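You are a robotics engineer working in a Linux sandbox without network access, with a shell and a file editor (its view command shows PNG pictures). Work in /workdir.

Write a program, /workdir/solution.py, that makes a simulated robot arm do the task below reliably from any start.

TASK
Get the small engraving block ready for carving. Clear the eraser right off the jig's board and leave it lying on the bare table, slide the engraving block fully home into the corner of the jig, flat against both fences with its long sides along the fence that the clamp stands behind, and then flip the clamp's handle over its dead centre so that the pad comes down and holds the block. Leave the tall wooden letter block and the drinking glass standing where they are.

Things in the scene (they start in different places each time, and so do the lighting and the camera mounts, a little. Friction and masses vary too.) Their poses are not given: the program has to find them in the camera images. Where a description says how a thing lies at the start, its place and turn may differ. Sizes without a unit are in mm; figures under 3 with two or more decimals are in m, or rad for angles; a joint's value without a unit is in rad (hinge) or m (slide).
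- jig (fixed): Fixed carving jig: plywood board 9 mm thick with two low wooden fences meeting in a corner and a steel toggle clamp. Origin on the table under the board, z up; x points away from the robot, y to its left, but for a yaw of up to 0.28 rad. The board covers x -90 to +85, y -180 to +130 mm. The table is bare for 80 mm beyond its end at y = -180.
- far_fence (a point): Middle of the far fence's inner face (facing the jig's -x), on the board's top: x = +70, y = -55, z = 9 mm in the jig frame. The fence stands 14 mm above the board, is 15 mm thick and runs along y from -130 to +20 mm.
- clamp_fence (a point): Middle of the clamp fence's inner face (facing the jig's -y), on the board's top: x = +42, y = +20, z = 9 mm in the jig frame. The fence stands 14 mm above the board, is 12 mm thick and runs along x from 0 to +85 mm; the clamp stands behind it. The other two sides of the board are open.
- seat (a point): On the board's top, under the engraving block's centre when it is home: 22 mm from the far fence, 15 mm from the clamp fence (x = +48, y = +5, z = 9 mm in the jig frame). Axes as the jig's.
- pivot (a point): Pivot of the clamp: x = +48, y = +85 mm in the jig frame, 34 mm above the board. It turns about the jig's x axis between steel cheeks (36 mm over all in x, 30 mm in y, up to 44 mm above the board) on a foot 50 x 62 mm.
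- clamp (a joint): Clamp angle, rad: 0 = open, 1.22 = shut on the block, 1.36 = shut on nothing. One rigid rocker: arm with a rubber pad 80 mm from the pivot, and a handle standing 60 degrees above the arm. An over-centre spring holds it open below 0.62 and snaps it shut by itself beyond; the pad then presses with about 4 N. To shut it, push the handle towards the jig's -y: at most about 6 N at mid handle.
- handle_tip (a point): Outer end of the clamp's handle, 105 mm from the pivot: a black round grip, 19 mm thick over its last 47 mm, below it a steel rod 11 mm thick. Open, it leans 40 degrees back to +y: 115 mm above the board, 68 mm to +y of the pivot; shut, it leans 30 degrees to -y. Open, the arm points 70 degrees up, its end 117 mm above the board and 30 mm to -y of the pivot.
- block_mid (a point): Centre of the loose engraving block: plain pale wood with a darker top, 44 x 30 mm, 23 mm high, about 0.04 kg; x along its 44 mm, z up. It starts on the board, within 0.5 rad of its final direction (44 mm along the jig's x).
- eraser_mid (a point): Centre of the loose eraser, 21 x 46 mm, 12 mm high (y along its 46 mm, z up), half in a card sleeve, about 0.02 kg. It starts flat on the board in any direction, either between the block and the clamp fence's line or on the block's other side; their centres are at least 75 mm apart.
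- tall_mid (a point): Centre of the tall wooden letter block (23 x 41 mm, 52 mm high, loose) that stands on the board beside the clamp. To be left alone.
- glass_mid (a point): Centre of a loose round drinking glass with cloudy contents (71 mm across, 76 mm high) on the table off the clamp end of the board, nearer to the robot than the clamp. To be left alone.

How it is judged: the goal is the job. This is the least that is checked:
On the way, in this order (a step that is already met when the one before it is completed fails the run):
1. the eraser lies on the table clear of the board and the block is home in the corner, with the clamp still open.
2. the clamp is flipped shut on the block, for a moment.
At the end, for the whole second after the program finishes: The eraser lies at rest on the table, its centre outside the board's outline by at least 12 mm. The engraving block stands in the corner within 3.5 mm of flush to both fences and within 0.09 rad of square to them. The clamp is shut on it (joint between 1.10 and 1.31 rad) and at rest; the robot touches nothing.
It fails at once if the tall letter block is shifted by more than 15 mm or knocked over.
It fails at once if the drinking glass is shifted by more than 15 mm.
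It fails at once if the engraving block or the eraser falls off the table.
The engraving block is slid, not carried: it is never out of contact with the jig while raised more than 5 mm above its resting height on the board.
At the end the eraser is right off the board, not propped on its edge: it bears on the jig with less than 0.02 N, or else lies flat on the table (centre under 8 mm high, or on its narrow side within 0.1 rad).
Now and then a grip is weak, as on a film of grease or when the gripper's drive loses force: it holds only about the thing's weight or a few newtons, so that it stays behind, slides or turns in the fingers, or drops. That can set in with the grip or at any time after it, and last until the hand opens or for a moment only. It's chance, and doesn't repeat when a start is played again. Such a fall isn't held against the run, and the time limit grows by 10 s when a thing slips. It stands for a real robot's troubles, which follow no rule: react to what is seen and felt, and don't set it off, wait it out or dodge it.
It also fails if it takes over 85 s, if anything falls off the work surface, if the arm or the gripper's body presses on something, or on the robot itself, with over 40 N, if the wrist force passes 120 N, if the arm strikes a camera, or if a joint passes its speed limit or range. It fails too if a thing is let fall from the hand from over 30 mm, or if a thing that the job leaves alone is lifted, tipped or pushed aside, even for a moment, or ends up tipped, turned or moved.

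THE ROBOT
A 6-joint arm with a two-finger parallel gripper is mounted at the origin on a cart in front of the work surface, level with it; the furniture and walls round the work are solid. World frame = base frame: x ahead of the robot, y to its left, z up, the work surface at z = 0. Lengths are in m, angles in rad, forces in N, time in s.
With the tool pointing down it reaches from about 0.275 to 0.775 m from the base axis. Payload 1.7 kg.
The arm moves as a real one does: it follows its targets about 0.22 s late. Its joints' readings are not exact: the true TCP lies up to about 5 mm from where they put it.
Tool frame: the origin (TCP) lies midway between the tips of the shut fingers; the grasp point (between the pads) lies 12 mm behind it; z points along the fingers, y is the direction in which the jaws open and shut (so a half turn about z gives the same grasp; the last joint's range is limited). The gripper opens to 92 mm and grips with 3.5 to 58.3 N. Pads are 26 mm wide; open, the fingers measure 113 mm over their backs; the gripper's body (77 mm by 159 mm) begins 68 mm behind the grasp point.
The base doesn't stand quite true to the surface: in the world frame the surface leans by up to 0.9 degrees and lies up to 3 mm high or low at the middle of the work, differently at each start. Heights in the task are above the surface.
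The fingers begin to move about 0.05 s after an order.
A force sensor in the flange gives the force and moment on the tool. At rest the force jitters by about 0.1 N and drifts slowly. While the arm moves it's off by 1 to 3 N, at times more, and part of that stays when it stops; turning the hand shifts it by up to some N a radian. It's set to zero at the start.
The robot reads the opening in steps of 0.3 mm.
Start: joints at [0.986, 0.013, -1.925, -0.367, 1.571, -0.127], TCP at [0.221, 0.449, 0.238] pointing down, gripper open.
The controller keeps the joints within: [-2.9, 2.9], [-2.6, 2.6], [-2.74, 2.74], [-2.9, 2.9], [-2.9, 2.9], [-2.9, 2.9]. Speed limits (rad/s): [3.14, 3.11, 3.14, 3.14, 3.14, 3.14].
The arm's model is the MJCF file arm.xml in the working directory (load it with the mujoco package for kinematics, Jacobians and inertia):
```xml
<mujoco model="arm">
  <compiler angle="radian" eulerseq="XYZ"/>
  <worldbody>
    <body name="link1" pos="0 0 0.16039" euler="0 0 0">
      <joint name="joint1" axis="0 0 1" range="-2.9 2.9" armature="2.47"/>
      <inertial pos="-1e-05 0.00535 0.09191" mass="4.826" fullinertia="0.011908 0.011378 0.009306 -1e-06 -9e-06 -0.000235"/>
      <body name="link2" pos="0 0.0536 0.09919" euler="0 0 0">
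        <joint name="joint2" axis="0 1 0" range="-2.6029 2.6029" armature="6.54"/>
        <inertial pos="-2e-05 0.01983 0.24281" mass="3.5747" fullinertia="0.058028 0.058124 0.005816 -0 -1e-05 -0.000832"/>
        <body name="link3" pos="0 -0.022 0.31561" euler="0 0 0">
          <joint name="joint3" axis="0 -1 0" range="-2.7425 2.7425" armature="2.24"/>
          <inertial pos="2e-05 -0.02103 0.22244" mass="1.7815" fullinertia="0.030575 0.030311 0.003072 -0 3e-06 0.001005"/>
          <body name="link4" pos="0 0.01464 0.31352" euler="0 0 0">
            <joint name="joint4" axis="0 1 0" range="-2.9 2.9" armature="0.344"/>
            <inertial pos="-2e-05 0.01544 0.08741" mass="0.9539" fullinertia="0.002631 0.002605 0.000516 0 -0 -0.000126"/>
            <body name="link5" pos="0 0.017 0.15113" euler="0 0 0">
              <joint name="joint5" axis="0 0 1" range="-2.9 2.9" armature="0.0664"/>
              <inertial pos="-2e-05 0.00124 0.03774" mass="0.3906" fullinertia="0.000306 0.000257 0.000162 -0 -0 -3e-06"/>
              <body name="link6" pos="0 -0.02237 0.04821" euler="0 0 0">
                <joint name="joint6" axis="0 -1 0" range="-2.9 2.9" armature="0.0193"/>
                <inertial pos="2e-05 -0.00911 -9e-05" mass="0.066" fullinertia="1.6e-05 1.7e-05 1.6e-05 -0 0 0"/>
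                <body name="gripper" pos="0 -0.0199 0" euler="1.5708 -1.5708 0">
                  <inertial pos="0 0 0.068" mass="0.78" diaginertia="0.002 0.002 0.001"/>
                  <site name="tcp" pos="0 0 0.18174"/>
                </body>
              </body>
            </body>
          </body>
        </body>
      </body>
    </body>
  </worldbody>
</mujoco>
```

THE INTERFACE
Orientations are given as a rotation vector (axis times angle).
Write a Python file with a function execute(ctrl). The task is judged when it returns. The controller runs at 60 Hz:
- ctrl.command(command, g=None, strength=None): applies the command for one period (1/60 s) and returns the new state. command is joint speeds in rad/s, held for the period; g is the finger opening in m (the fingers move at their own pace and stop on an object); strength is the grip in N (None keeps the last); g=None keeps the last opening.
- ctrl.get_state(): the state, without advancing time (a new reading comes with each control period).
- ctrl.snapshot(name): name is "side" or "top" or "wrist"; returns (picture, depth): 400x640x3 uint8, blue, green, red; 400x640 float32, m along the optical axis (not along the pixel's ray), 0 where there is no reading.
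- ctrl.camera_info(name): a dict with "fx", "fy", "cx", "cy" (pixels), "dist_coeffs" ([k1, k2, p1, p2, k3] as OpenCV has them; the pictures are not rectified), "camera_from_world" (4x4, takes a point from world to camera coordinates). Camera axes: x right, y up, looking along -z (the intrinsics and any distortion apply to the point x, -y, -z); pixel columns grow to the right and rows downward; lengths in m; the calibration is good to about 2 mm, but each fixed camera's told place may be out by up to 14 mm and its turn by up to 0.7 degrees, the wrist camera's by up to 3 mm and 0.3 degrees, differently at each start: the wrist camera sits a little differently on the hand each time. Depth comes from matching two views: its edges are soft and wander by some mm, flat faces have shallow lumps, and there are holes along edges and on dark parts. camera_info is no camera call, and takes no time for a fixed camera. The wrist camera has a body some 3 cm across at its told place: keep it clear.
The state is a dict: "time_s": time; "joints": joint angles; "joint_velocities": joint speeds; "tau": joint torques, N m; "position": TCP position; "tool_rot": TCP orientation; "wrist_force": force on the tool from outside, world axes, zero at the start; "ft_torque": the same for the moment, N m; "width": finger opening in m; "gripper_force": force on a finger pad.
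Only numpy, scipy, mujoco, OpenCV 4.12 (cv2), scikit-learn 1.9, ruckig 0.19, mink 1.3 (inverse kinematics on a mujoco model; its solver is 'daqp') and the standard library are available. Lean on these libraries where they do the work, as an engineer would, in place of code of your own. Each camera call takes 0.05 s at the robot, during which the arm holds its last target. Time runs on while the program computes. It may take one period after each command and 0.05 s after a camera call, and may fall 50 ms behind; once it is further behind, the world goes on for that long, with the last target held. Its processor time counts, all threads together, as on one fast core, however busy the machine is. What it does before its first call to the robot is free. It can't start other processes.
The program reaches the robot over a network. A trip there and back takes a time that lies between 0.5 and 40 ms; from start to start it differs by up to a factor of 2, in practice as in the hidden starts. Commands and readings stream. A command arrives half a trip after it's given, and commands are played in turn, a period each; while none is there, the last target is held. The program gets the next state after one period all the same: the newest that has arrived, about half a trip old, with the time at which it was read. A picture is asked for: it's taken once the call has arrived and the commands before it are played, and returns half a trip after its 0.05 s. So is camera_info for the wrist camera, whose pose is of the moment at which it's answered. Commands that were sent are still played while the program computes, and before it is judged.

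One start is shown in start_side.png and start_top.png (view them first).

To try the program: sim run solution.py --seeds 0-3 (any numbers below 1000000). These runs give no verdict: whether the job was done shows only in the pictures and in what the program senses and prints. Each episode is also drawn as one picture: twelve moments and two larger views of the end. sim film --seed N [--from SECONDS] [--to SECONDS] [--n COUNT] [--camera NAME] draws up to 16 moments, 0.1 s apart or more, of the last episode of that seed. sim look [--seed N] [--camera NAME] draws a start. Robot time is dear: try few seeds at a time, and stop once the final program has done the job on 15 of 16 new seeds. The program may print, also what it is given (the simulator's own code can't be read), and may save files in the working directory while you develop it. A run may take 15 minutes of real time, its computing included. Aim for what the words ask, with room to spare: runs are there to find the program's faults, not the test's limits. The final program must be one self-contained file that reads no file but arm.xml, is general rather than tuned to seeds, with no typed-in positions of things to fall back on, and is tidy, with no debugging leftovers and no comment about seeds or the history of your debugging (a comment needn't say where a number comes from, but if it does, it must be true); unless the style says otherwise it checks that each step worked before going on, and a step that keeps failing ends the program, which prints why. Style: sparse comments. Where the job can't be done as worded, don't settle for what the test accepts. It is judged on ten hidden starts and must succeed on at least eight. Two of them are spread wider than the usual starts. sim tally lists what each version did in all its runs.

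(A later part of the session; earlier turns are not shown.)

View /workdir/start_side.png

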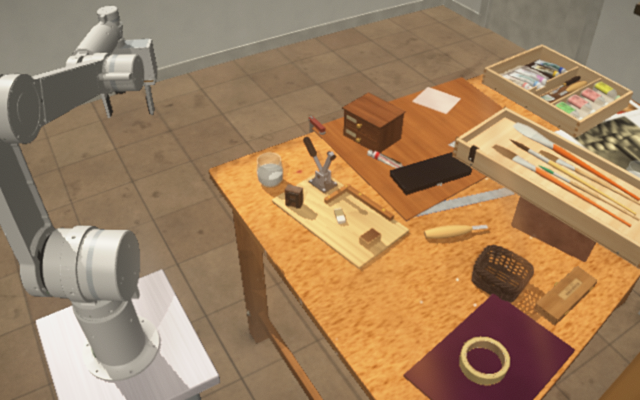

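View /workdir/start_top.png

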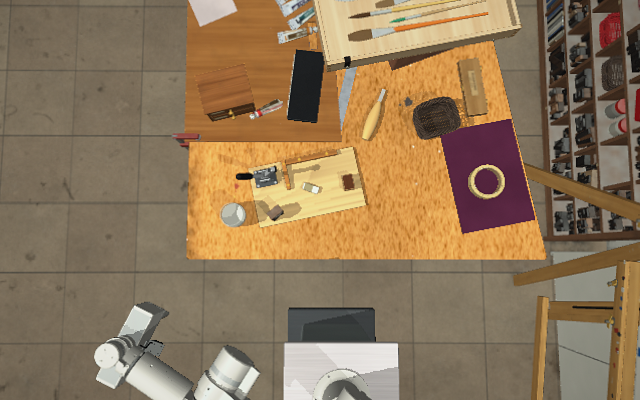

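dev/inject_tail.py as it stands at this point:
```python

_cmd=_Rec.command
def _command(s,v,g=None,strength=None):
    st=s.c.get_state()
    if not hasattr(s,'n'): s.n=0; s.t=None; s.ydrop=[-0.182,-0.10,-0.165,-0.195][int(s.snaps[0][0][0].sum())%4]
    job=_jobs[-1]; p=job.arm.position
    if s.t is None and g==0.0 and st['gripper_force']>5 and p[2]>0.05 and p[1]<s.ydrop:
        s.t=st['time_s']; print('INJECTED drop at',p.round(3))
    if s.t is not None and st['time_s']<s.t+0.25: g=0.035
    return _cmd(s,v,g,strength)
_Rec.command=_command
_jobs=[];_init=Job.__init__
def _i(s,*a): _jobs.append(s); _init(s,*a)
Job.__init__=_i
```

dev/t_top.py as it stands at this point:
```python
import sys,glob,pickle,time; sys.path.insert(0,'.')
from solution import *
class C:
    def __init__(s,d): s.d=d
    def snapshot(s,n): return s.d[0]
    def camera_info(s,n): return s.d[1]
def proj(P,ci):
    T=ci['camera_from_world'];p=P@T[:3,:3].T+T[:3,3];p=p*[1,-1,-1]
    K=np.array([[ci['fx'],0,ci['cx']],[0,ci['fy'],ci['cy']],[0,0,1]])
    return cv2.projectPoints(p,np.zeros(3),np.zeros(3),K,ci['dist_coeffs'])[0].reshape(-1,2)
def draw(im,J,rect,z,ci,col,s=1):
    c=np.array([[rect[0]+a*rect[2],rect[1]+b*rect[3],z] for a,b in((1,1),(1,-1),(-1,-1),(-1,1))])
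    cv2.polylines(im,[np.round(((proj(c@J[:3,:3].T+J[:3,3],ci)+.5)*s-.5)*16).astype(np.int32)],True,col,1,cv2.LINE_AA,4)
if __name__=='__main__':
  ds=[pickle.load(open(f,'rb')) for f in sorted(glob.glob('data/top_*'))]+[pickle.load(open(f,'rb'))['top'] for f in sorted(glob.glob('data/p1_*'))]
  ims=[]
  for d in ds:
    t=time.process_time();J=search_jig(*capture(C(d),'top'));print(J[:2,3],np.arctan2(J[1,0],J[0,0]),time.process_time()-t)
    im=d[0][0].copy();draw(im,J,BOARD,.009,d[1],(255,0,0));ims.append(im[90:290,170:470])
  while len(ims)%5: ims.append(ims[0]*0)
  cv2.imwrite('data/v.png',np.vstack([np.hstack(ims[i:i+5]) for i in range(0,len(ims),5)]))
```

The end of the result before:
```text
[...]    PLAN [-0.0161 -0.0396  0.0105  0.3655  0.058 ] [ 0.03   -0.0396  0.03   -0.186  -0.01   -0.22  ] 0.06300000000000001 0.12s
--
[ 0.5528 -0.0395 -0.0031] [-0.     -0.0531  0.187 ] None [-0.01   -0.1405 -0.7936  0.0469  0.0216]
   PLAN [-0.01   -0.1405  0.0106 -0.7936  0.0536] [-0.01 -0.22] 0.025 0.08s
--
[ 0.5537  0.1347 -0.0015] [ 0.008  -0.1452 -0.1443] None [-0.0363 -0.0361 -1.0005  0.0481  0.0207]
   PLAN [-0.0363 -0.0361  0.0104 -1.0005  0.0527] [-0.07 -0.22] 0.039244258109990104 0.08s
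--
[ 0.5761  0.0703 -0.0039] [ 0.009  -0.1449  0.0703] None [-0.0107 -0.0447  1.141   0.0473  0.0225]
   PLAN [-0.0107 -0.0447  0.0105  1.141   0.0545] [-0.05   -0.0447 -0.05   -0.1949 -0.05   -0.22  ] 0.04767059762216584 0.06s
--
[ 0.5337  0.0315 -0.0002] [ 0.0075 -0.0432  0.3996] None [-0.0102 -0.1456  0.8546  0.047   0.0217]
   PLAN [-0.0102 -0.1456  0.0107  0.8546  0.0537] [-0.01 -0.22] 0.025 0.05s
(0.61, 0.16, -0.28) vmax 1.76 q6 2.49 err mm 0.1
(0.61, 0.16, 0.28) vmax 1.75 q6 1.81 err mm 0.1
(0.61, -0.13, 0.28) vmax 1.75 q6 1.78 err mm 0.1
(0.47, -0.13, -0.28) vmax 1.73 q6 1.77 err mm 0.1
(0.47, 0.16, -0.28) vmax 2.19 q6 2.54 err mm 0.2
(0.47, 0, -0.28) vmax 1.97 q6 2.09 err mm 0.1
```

```bash
cd /workdir; sed -i 's/p\[2\]>0.05 and/p[2]>0.013 and/; s/s.ydrop=\[.*\]$/s.ydrop=YDROP/' dev/inject_tail.py; grep -n YDROP dev/inject_tail.py
(cat solution.py dev/wrap_tail.py dev/inject_tail.py; echo "YDROP=1") > dev/inj.py; sim run dev/inj.py --seeds 108
(cat solution.py dev/wrap_tail.py dev/inject_tail.py; echo "YDROP=-0.172") > dev/inj.py; sim run dev/inj.py --seeds 109
```

```text
5:    if not hasattr(s,'n'): s.n=0; s.t=None; s.ydrop=YDROP
seed 108: ran (50.02 s, 1.27 s of it while the program computed)
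  peaks (forces smoothed over 0.04 s; joint_speed as a share of its limit): {'wrist_N': 15.7, 'joint_speed': 0.51}
  printed:
    INJECTED drop at [-0.04  -0.054  0.013]
      9.3 s: the eraser slipped from the fingers
     24.5 s: the eraser lies 18 mm clear of the board
     24.5 s: pushing the block along x, gaps 81.0 and 150.7 mm
     31.2 s: pushing the block along y, gaps 7.1 and 136.3 mm
     39.9 s: the block is home, gaps 0.8 and 0.1 mm
     48.6 s: the clamp is shut at 1.22 rad, gaps 0.7 and 0.3 mm
    Done.
    /workdir/data/run_87961658.pkl
seed 108 drawn, picture: /workdir/pics/film_23_108.png
1 run
seed 109: ran (47.77 s, 1.1 s of it while the program computed)
  peaks (forces smoothed over 0.04 s; joint_speed as a share of its limit): {'wrist_N': 14.92, 'joint_speed': 0.5}
  printed:
    INJECTED drop at [-0.026 -0.173  0.025]
     10.5 s: the eraser slipped from the fingers
     23.2 s: the eraser lies 18 mm clear of the board
     23.2 s: pushing the block along x, gaps 65.1 and 57.0 mm
     29.7 s: pushing the block along y, gaps 11.2 and 54.1 mm
     37.8 s: the block is home, gaps 0.1 and -0.3 mm
     46.3 s: the clamp is shut at 1.22 rad, gaps 0.5 and -0.2 mm
    Done.
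    /workdir/data/run_93557484.pkl
seed 109 drawn, picture: /workdir/pics/film_24_109.png
1 run
```

```bash
cd /workdir; awk 'length>110{print FILENAME": "FNR": "length}' solution.py; python -m pyflakes solution.py 2>&1 | head; sed -n '/^def plan_grasp/,/^def plan_push/p;/^class Job/,/def seat_block/p' solution.py; sim run solution.py --seeds 2000-2007
```

```text
solution.py: 536: 111
solution.py: 599: 115
def plan_grasp(eraser, obstacles):
    """The roomiest grasp from above: (x, y, lowest free z), hand yaw and opening."""
    centre, direction, length, width = outline(eraser)
    points = obstacles[np.linalg.norm(obstacles[:, :2] - centre, axis=1) < 0.12]
    best_score, best = -np.inf, None
    for turn, size, merit in ((0, width, 0.004), (np.pi / 2, length, 0.0)):
        yaw = axis_angle(direction + turn + 0.4) - 0.4
        for slide in (0, -0.007, 0.007, -0.013, 0.013):
            spot = centre + slide * np.array([np.cos(yaw), np.sin(yaw)])
            between_pads = np.abs(local(planar(*spot, yaw), eraser)[:, 0]) < FINGER_HALF_WIDTH
            top = np.percentile(eraser[between_pads, 2], 70)
            p = local(planar(*spot, yaw), points)
            for slack in (0.016, 0.011, 0.007):
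                opening = min(size + 2 * slack, OPEN)
                swept = outside(p, (0, 0, FINGER_HALF_WIDTH, opening / 2 + FINGER_THICKNESS)) < 0.004
                if swept.sum() < 20:
                    continue
                z = max(np.sort(p[swept, 2])[-20], top - 0.014)
                level_with_body = p[p[:, 2] > z + BODY_START - 0.01]
                room = outside(level_with_body, (0, 0, *BODY_HALF)).min(initial=0.015)
                if room < 0.006 or top - z < 0.005:
                    continue
                score = 3 * min(top - z, 0.008) + room + merit + slack / 2 - abs(slide) / 2
                if score > best_score:
                    best_score, best = score, ((*spot, z), yaw, opening)
    if best is None:
        raise Failure("there is no room to grasp the eraser")
    return best


def plan_route(view, start):
    """Waypoints past the block, rather than over it, to a bare spot beyond the board's end."""
    points = view.points[view.valid]
    best_score, best = -np.inf, None
    for drop_x in np.arange(-0.07, 0.0, 0.02):
        around = points[np.hypot(points[:, 0] - drop_x, points[:, 1] - DROP_Y) < 0.035, 2]
        if len(around) < 300 or np.mean(np.abs(around) > 0.005) > 0.02:
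            continue
        routes = [[(drop_x, DROP_Y)]]
        if view.block is not None and view.block[1] < start[1]:
            routes += [[(x, start[1]), (x, max(view.block[1] - 0.05, DROP_Y)), (drop_x, DROP_Y)]
                       for x in np.arange(-0.08, 0.045, 0.01)]
        for route in routes:
            corners = np.array([start, *route])
            score = -np.linalg.norm(np.diff(corners, axis=0), axis=1).sum() - 0.02 * len(route)
            if view.block is not None:
                track = np.linspace(corners[:-1], corners[1:], 30)
                score += 10 * np.linalg.norm(track - view.block[:2], axis=-1).min(initial=0.06)
            if score > best_score:
                best_score, best = score, route
    if best is None:
        raise Failure("there is no bare spot on the table for the eraser")
    return best


def carry_height(obstacles, corners, yaw):
    """The lowest fingertip height at which load and gripper's body clear everything on the way."""
    raised = obstacles[obstacles[:, 2] > BOARD_TOP + 0.005]
    z = BOARD_TOP + 0.016
    for spot in np.linspace(corners[:-1], corners[1:], 16).reshape(-1, 2):
        p = local(planar(*spot, yaw), raised)
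        under_load = p[np.hypot(p[:, 0], p[:, 1]) < 0.04, 2]
        under_body = p[outside(p, (0, 0, *BODY_HALF)) < 0.01, 2]
        z = max(z, under_load.max(initial=0) + 0.014, under_body.max(initial=0) + 0.008 - BODY_START)
    return min(z, TRAVEL_Z)


def plan_push(block, axis, to_fence):
class Job:
    def __init__(self, ctrl, model):
        self.ctrl = ctrl
        self.arm = Arm(ctrl, model)
        self.arm.frame = search_jig(*capture(ctrl, "top"))
        self.view = None
        self.height_error = None  # of the jig as the wrist camera sees it, found by touch

    def report(self, message):
        print(f"{self.arm.state['time_s']:5.1f} s: {message}")

    def update_frame(self):
        self.arm.frame = self.view.jig @ transform([0, 0, self.height_error or 0.0], Rotation.identity())

    def look(self, x, y, z):
        arm = self.arm
        arm.rise(TRAVEL_Z)
        arm.opening = OPEN
        arm.follow([hand(x, y, z)], FAST)
        arm.settle()
        self.view = View(self.ctrl, self.view.jig if self.view else None)
        self.update_frame()
        return self.view

    def overview(self, attempt):
        return self.look(0.0, -0.08, 0.20 + 0.015 * attempt)

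    def clear_eraser(self, tries=4):
        for attempt in range(tries + 1):
            view = self.overview(attempt)
            eraser = view.find_eraser()
            if eraser is None:
                self.report("the eraser is not to be seen")
            elif is_cleared(eraser):
                self.report(f"the eraser lies {1000 * outside(eraser, BOARD).min():.0f} mm clear of the board")
                return
            elif attempt < tries:
                obstacles = view.obstacles(eraser)
                grasp, yaw, opening = plan_grasp(eraser, obstacles)
                route = plan_route(view, grasp[:2])
                height = carry_height(obstacles, np.array([grasp[:2], *route]), yaw)
                if self.pick(grasp, yaw, opening, height):
                    self.place(route, yaw)
        raise Failure("could not clear the eraser off the board")

    def hand_empty(self):
        return self.arm.state["width"] < 0.005

    def pick(self, grasp, yaw, opening, height):
        arm = self.arm
        x, y, floor = grasp
        if not arm.descend(hand(x, y, floor + 0.005, yaw), opening):
            self.report("the fingers were blocked on their way down to the eraser")
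            return False
        if self.height_error is None:
            contact = arm.feel(DOWN, 0.014)
            if contact is None:
                self.report("the fingers did not find the board")
                return False
            self.height_error, floor = contact[2] - BOARD_TOP, BOARD_TOP
            self.update_frame()
        arm.follow([hand(x, y, floor + 0.002, yaw)], NEAR)
        arm.settle()
        arm.opening = 0.0
        if (arm.wait(0.6, self.hand_empty)
                and arm.follow([hand(x, y, max(height, floor + 0.012), yaw)], CARRY, self.hand_empty)):
            return True
        self.report("the eraser stayed behind")
        return False

    def place(self, route, yaw):
        arm = self.arm
        stops = [hand(*spot, arm.pose[2, 3], yaw) for spot in route] + [hand(*route[-1], 0.020, yaw)]
        if not all(arm.follow([pose], CARRY, self.hand_empty) for pose in stops):
            self.report("the eraser slipped from the fingers")
            return
        arm.settle(0.002)
        arm.guarded([hand(*route[-1], 0.006, yaw)], NEAR / 3, 4.0, DOWN)
        arm.feel(DOWN, arm.pose[2, 3] + 0.002)
        arm.opening = arm.state["width"] + 0.016
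        arm.wait(0.4)

    def seat_block(self, tries=6):
seed 2000: ran (41.18 s, 0.92 s of it while the program computed)
  peaks (forces smoothed over 0.04 s; joint_speed as a share of its limit): {'wrist_N': 10.03, 'joint_speed': 0.51}
  printed:
     16.9 s: the eraser lies 18 mm clear of the board
     16.9 s: pushing the block along x, gaps 63.3 and 57.5 mm
     23.2 s: pushing the block along y, gaps 7.8 and 55.2 mm
     31.2 s: the block is home, gaps 0.5 and -0.4 mm
     39.7 s: the clamp is shut at 1.22 rad, gaps 0.6 and 0.3 mm
    Done.
seed 2001: ran (45.05 s, 1.38 s of it while the program computed)
  peaks (forces smoothed over 0.04 s; joint_speed as a share of its limit): {'wrist_N': 12.46, 'joint_speed': 0.51}
  printed:
     19.4 s: the eraser lies 17 mm clear of the board
     19.4 s: pushing the block along x, gaps 93.8 and 149.0 mm
     26.4 s: pushing the block along y, gaps 5.2 and 138.9 mm
     35.1 s: the block is home, gaps 0.6 and 1.2 mm
     43.5 s: the clamp is shut at 1.23 rad, gaps 0.1 and 1.3 mm
    Done.
seed 2002: ran (45.33 s, 0.99 s of it while the program computed)
  peaks (forces smoothed over 0.04 s; joint_speed as a share of its limit): {'wrist_N': 13.84, 'joint_speed': 0.66}
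  printed:
     19.3 s: the eraser lies 30 mm clear of the board
     19.3 s: pushing the block along x, gaps 50.2 and 154.2 mm
     25.6 s: pushing the block along y, gaps 5.8 and 151.8 mm
     35.3 s: the block is home, gaps 0.4 and -0.1 mm
     43.9 s: the clamp is shut at 1.22 rad, gaps 0.5 and -0.0 mm
    Done.
seed 2003: ran (40.33 s, 1.07 s of it while the program computed)
  peaks (forces smoothed over 0.04 s; joint_speed as a share of its limit): {'wrist_N': 12.5, 'joint_speed': 0.64}
  printed:
     16.6 s: the eraser lies 25 mm clear of the board
     16.6 s: pushing the block along x, gaps 43.6 and 63.0 mm
     22.6 s: pushing the block along y, gaps 6.2 and 57.6 mm
     30.2 s: the block is home, gaps -0.3 and 0.5 mm
     38.9 s: the clamp is shut at 1.21 rad, gaps 0.7 and 1.1 mm
    Done.
seed 2004: ran (43.98 s, 0.83 s of it while the program computed)
  peaks (forces smoothed over 0.04 s; joint_speed as a share of its limit): {'wrist_N': 16.48, 'joint_speed': 0.51}
  printed:
     17.5 s: the eraser lies 19 mm clear of the board
     17.5 s: pushing the block along x, gaps 92.6 and 147.0 mm
     24.5 s: pushing the block along y, gaps 5.6 and 143.7 mm
     33.9 s: the block is home, gaps 0.4 and 0.3 mm
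     42.5 s: the clamp is shut at 1.22 rad, gaps 0.8 and 1.4 mm
    Done.
seed 2005: ran (41.43 s, 1.07 s of it while the program computed)
  peaks (forces smoothed over 0.04 s; joint_speed as a share of its limit): {'wrist_N': 11.47, 'joint_speed': 0.5}
  printed:
     16.2 s: the eraser lies 17 mm clear of the board
     16.2 s: pushing the block along x, gaps 105.2 and 52.1 mm
     23.4 s: pushing the block along y, gaps 9.9 and 47.9 mm
     31.4 s: the block is home, gaps 0.2 and -0.0 mm
     40.0 s: the clamp is shut at 1.22 rad, gaps -0.5 and 0.3 mm
    Done.
seed 2006: ran (41.86 s, 1.38 s of it while the program computed)
  peaks (forces smoothed over 0.04 s; joint_speed as a share of its limit): {'wrist_N': 12.62, 'joint_speed': 0.64}
  printed:
     17.6 s: the eraser lies 28 mm clear of the board
     17.6 s: pushing the block along x, gaps 86.6 and 42.8 mm
     24.4 s: pushing the block along y, gaps 5.5 and 40.2 mm
     31.8 s: the block is home, gaps 0.0 and -0.2 mm
     40.4 s: the clamp is shut at 1.22 rad, gaps 0.5 and 0.5 mm
    Done.
seed 2007: ran (42.08 s, 1.18 s of it while the program computed)
  peaks (forces smoothed over 0.04 s; joint_speed as a share of its limit): {'wrist_N': 10.05, 'joint_speed': 0.63}
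  printed:
     17.5 s: the eraser lies 22 mm clear of the board
     17.5 s: pushing the block along x, gaps 90.5 and 57.2 mm
     24.5 s: pushing the block along y, gaps 10.8 and 51.9 mm
     32.0 s: the block is home, gaps 0.0 and -0.1 mm
     40.6 s: the clamp is shut at 1.22 rad, gaps 0.8 and 0.6 mm
    Done.
seed 2000 drawn, picture: /workdir/pics/film_32_2000.png
seed 2001 drawn, picture: /workdir/pics/film_32_2001.png
seed 2002 drawn, picture: /workdir/pics/film_32_2002.png
seed 2003 drawn, picture: /workdir/pics/film_32_2003.png
seed 2004 drawn, picture: /workdir/pics/film_32_2004.png
seed 2005 drawn, picture: /workdir/pics/film_32_2005.png
seed 2006 drawn, picture: /workdir/pics/film_32_2006.png
seed 2007 drawn, picture: /workdir/pics/film_32_2007.png
8 run
```

```bash
cd /workdir; sim run solution.py --seeds 2008-2015 | grep -v drawn; python - <<'E'
import cv2,glob,numpy as np
ims=[]
for s in range(2000,2016):
    im=cv2.imread(glob.glob(f'pics/film_*_{s}.png')[0])
    a=cv2.resize(im[850:1000,240:390],(225,225),interpolation=2)
    b=cv2.resize(im[70:190,70:230],(300,225),interpolation=2); c=cv2.resize(im[450+70:450+190,970:1130],(300,225),interpolation=2)
    t=np.hstack([b,c,a]);cv2.putText(t,str(s),(4,18),0,.6,(255,255,255),2);ims.append(t)
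cv2.imwrite('data/v.png',np.vstack([np.hstack(ims[i:i+2]) for i in range(0,16,2)]))
E
sim tally
```

View /workdir/data/v.png

```text
seed 2008: ran (45.85 s, 1.13 s of it while the program computed)
  peaks (forces smoothed over 0.04 s; joint_speed as a share of its limit): {'wrist_N': 17.62, 'joint_speed': 0.66}
  printed:
     20.2 s: the eraser lies 28 mm clear of the board
     20.2 s: pushing the block along x, gaps 106.4 and 152.8 mm
     27.4 s: pushing the block along y, gaps 7.1 and 133.5 mm
     35.9 s: the block is home, gaps 0.6 and -0.1 mm
     44.4 s: the clamp is shut at 1.21 rad, gaps 0.7 and 0.3 mm
    Done.
seed 2009: ran (45.49 s, 1.29 s of it while the program computed)
  peaks (forces smoothed over 0.04 s; joint_speed as a share of its limit): {'wrist_N': 11.21, 'joint_speed': 0.63}
  printed:
     20.1 s: the eraser lies 21 mm clear of the board
     20.1 s: pushing the block along x, gaps 59.7 and 157.6 mm
     26.4 s: pushing the block along y, gaps 7.9 and 154.7 mm
     35.2 s: the block is home, gaps 0.7 and -0.2 mm
     44.0 s: the clamp is shut at 1.22 rad, gaps 0.8 and 0.0 mm
    Done.
seed 2010: ran (42.07 s, 1.14 s of it while the program computed)
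  peaks (forces smoothed over 0.04 s; joint_speed as a share of its limit): {'wrist_N': 18.53, 'joint_speed': 0.65}
  printed:
     18.3 s: the eraser lies 24 mm clear of the board
     18.3 s: pushing the block along x, gaps 52.5 and 58.1 mm
     24.5 s: pushing the block along y, gaps 7.3 and 42.6 mm
     32.0 s: the block is home, gaps 0.4 and 0.4 mm
     40.6 s: the clamp is shut at 1.22 rad, gaps 0.5 and 0.3 mm
    Done.
seed 2011: ran (40.87 s, 1.18 s of it while the program computed)
  peaks (forces smoothed over 0.04 s; joint_speed as a share of its limit): {'wrist_N': 12.11, 'joint_speed': 0.51}
  printed:
     16.2 s: the eraser lies 18 mm clear of the board
     16.2 s: pushing the block along x, gaps 66.4 and 61.7 mm
     22.7 s: pushing the block along y, gaps 9.4 and 47.7 mm
     30.9 s: the block is home, gaps 0.3 and -0.0 mm
     39.4 s: the clamp is shut at 1.22 rad, gaps -0.3 and 1.0 mm
    Done.
seed 2012: ran (46.44 s, 0.69 s of it while the program computed)
  peaks (forces smoothed over 0.04 s; joint_speed as a share of its limit): {'wrist_N': 13.32, 'joint_speed': 0.63}
  printed:
     20.4 s: the eraser lies 19 mm clear of the board
     20.4 s: pushing the block along x, gaps 100.6 and 142.3 mm
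     27.6 s: pushing the block along y, gaps 5.9 and 141.3 mm
     36.5 s: the block is home, gaps 0.5 and 0.3 mm
     45.0 s: the clamp is shut at 1.22 rad, gaps 0.1 and 0.1 mm
    Done.
seed 2013: ran (44.44 s, 1.18 s of it while the program computed)
  peaks (forces smoothed over 0.04 s; joint_speed as a share of its limit): {'wrist_N': 12.19, 'joint_speed': 0.51}
  printed:
     18.6 s: the eraser lies 18 mm clear of the board
     18.6 s: pushing the block along x, gaps 51.0 and 156.5 mm
     24.8 s: pushing the block along y, gaps 8.3 and 141.2 mm
     34.5 s: the block is home, gaps 0.1 and -0.3 mm
     43.0 s: the clamp is shut at 1.22 rad, gaps 0.6 and 1.6 mm
    Done.
seed 2014: ran (47.32 s, 1.3 s of it while the program computed)
  peaks (forces smoothed over 0.04 s; joint_speed as a share of its limit): {'wrist_N': 12.56, 'joint_speed': 0.65}
  printed:
     16.2 s: the eraser lies 23 mm clear of the board
     16.2 s: pushing the block along x, gaps 54.1 and 45.6 mm
     22.4 s: pushing the block along y, gaps 9.1 and 36.8 mm
     30.0 s: pushing the block along x, gaps 2.0 and 0.2 mm
     37.3 s: the block is home, gaps 0.2 and 0.0 mm
     45.9 s: the clamp is shut at 1.22 rad, gaps 0.3 and 0.7 mm
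    Done.
seed 2015: ran (40.73 s, 1.38 s of it while the program computed)
  peaks (forces smoothed over 0.04 s; joint_speed as a share of its limit): {'wrist_N': 15.45, 'joint_speed': 0.66}
  printed:
     16.2 s: the eraser lies 23 mm clear of the board
     16.2 s: pushing the block along x, gaps 98.4 and 65.9 mm
     23.2 s: pushing the block along y, gaps 5.5 and 51.6 mm
     30.6 s: the block is home, gaps 0.4 and 0.1 mm
     39.2 s: the clamp is shut at 1.22 rad, gaps 0.4 and 0.5 mm
    Done.
8 run
version 1, dev/probe0.py: 1 runs, on seeds 1; peak wrist force 0 N, highest fall 0 mm, largest shift of a thing to be left alone 0 mm
version 2, dev/probe1.py: 2 runs, on seeds 1,20; peak wrist force 102 N, highest fall 0 mm, largest shift of a thing to be left alone 0 mm
version 3, dev/probe2.py: 8 runs, on seeds 2,6,11,13-14,17,22-23; peak wrist force 0 N, highest fall 0 mm, largest shift of a thing to be left alone 0 mm
version 4, dev/rec.py: 1 runs, on seeds 1; peak wrist force 19 N, highest fall 0 mm, largest shift of a thing to be left alone 0 mm
version 5, dev/rec.py: 2 runs, on seeds 2,20; peak wrist force 15 N, highest fall 0 mm, largest shift of a thing to be left alone 0 mm
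version 6, dev/rec.py: 4 runs, on seeds 100-103; peak wrist force 15 N, highest fall 0 mm, largest shift of a thing to be left alone 0 mm
version 7, dev/inj.py: 4 runs, on seeds 104-107; peak wrist force 18 N, highest fall 36 mm, largest shift of a thing to be left alone 0 mm
version 8, dev/inj.py: 1 runs, on seeds 108; peak wrist force 16 N, highest fall 0 mm, largest shift of a thing to be left alone 0 mm
version 9, dev/inj.py: 1 runs, on seeds 109; peak wrist force 15 N, highest fall 6 mm, largest shift of a thing to be left alone 0 mm
version 10, solution.py as it stands: 16 runs, on seeds 2000-2015; peak wrist force 18 N, highest fall 0 mm, largest shift of a thing to be left alone 0 mm
```

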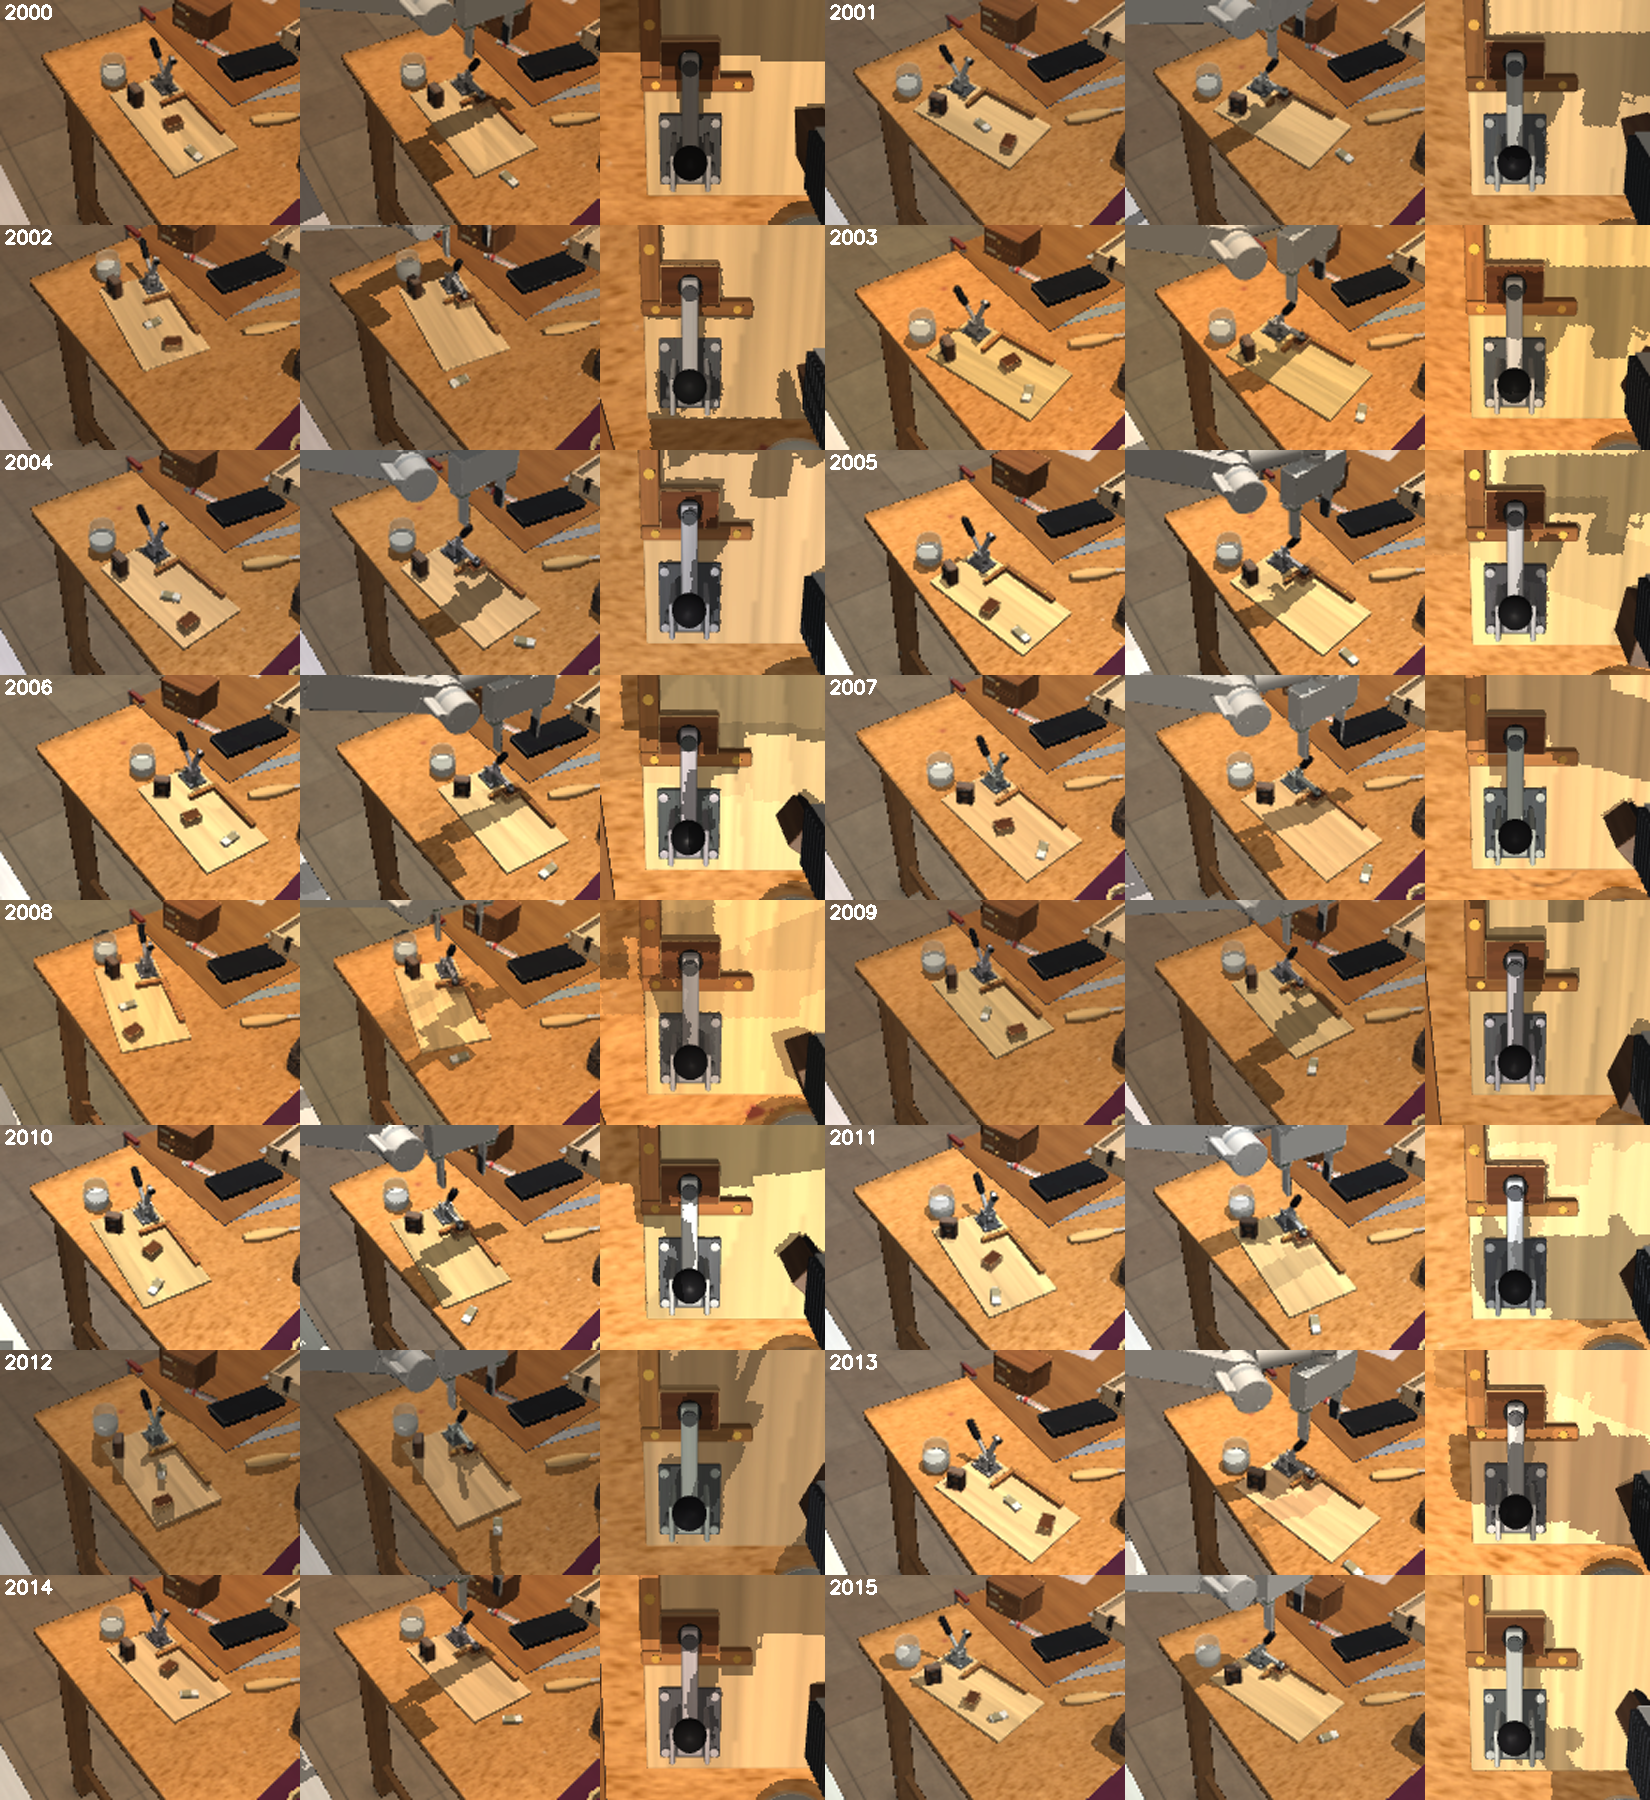

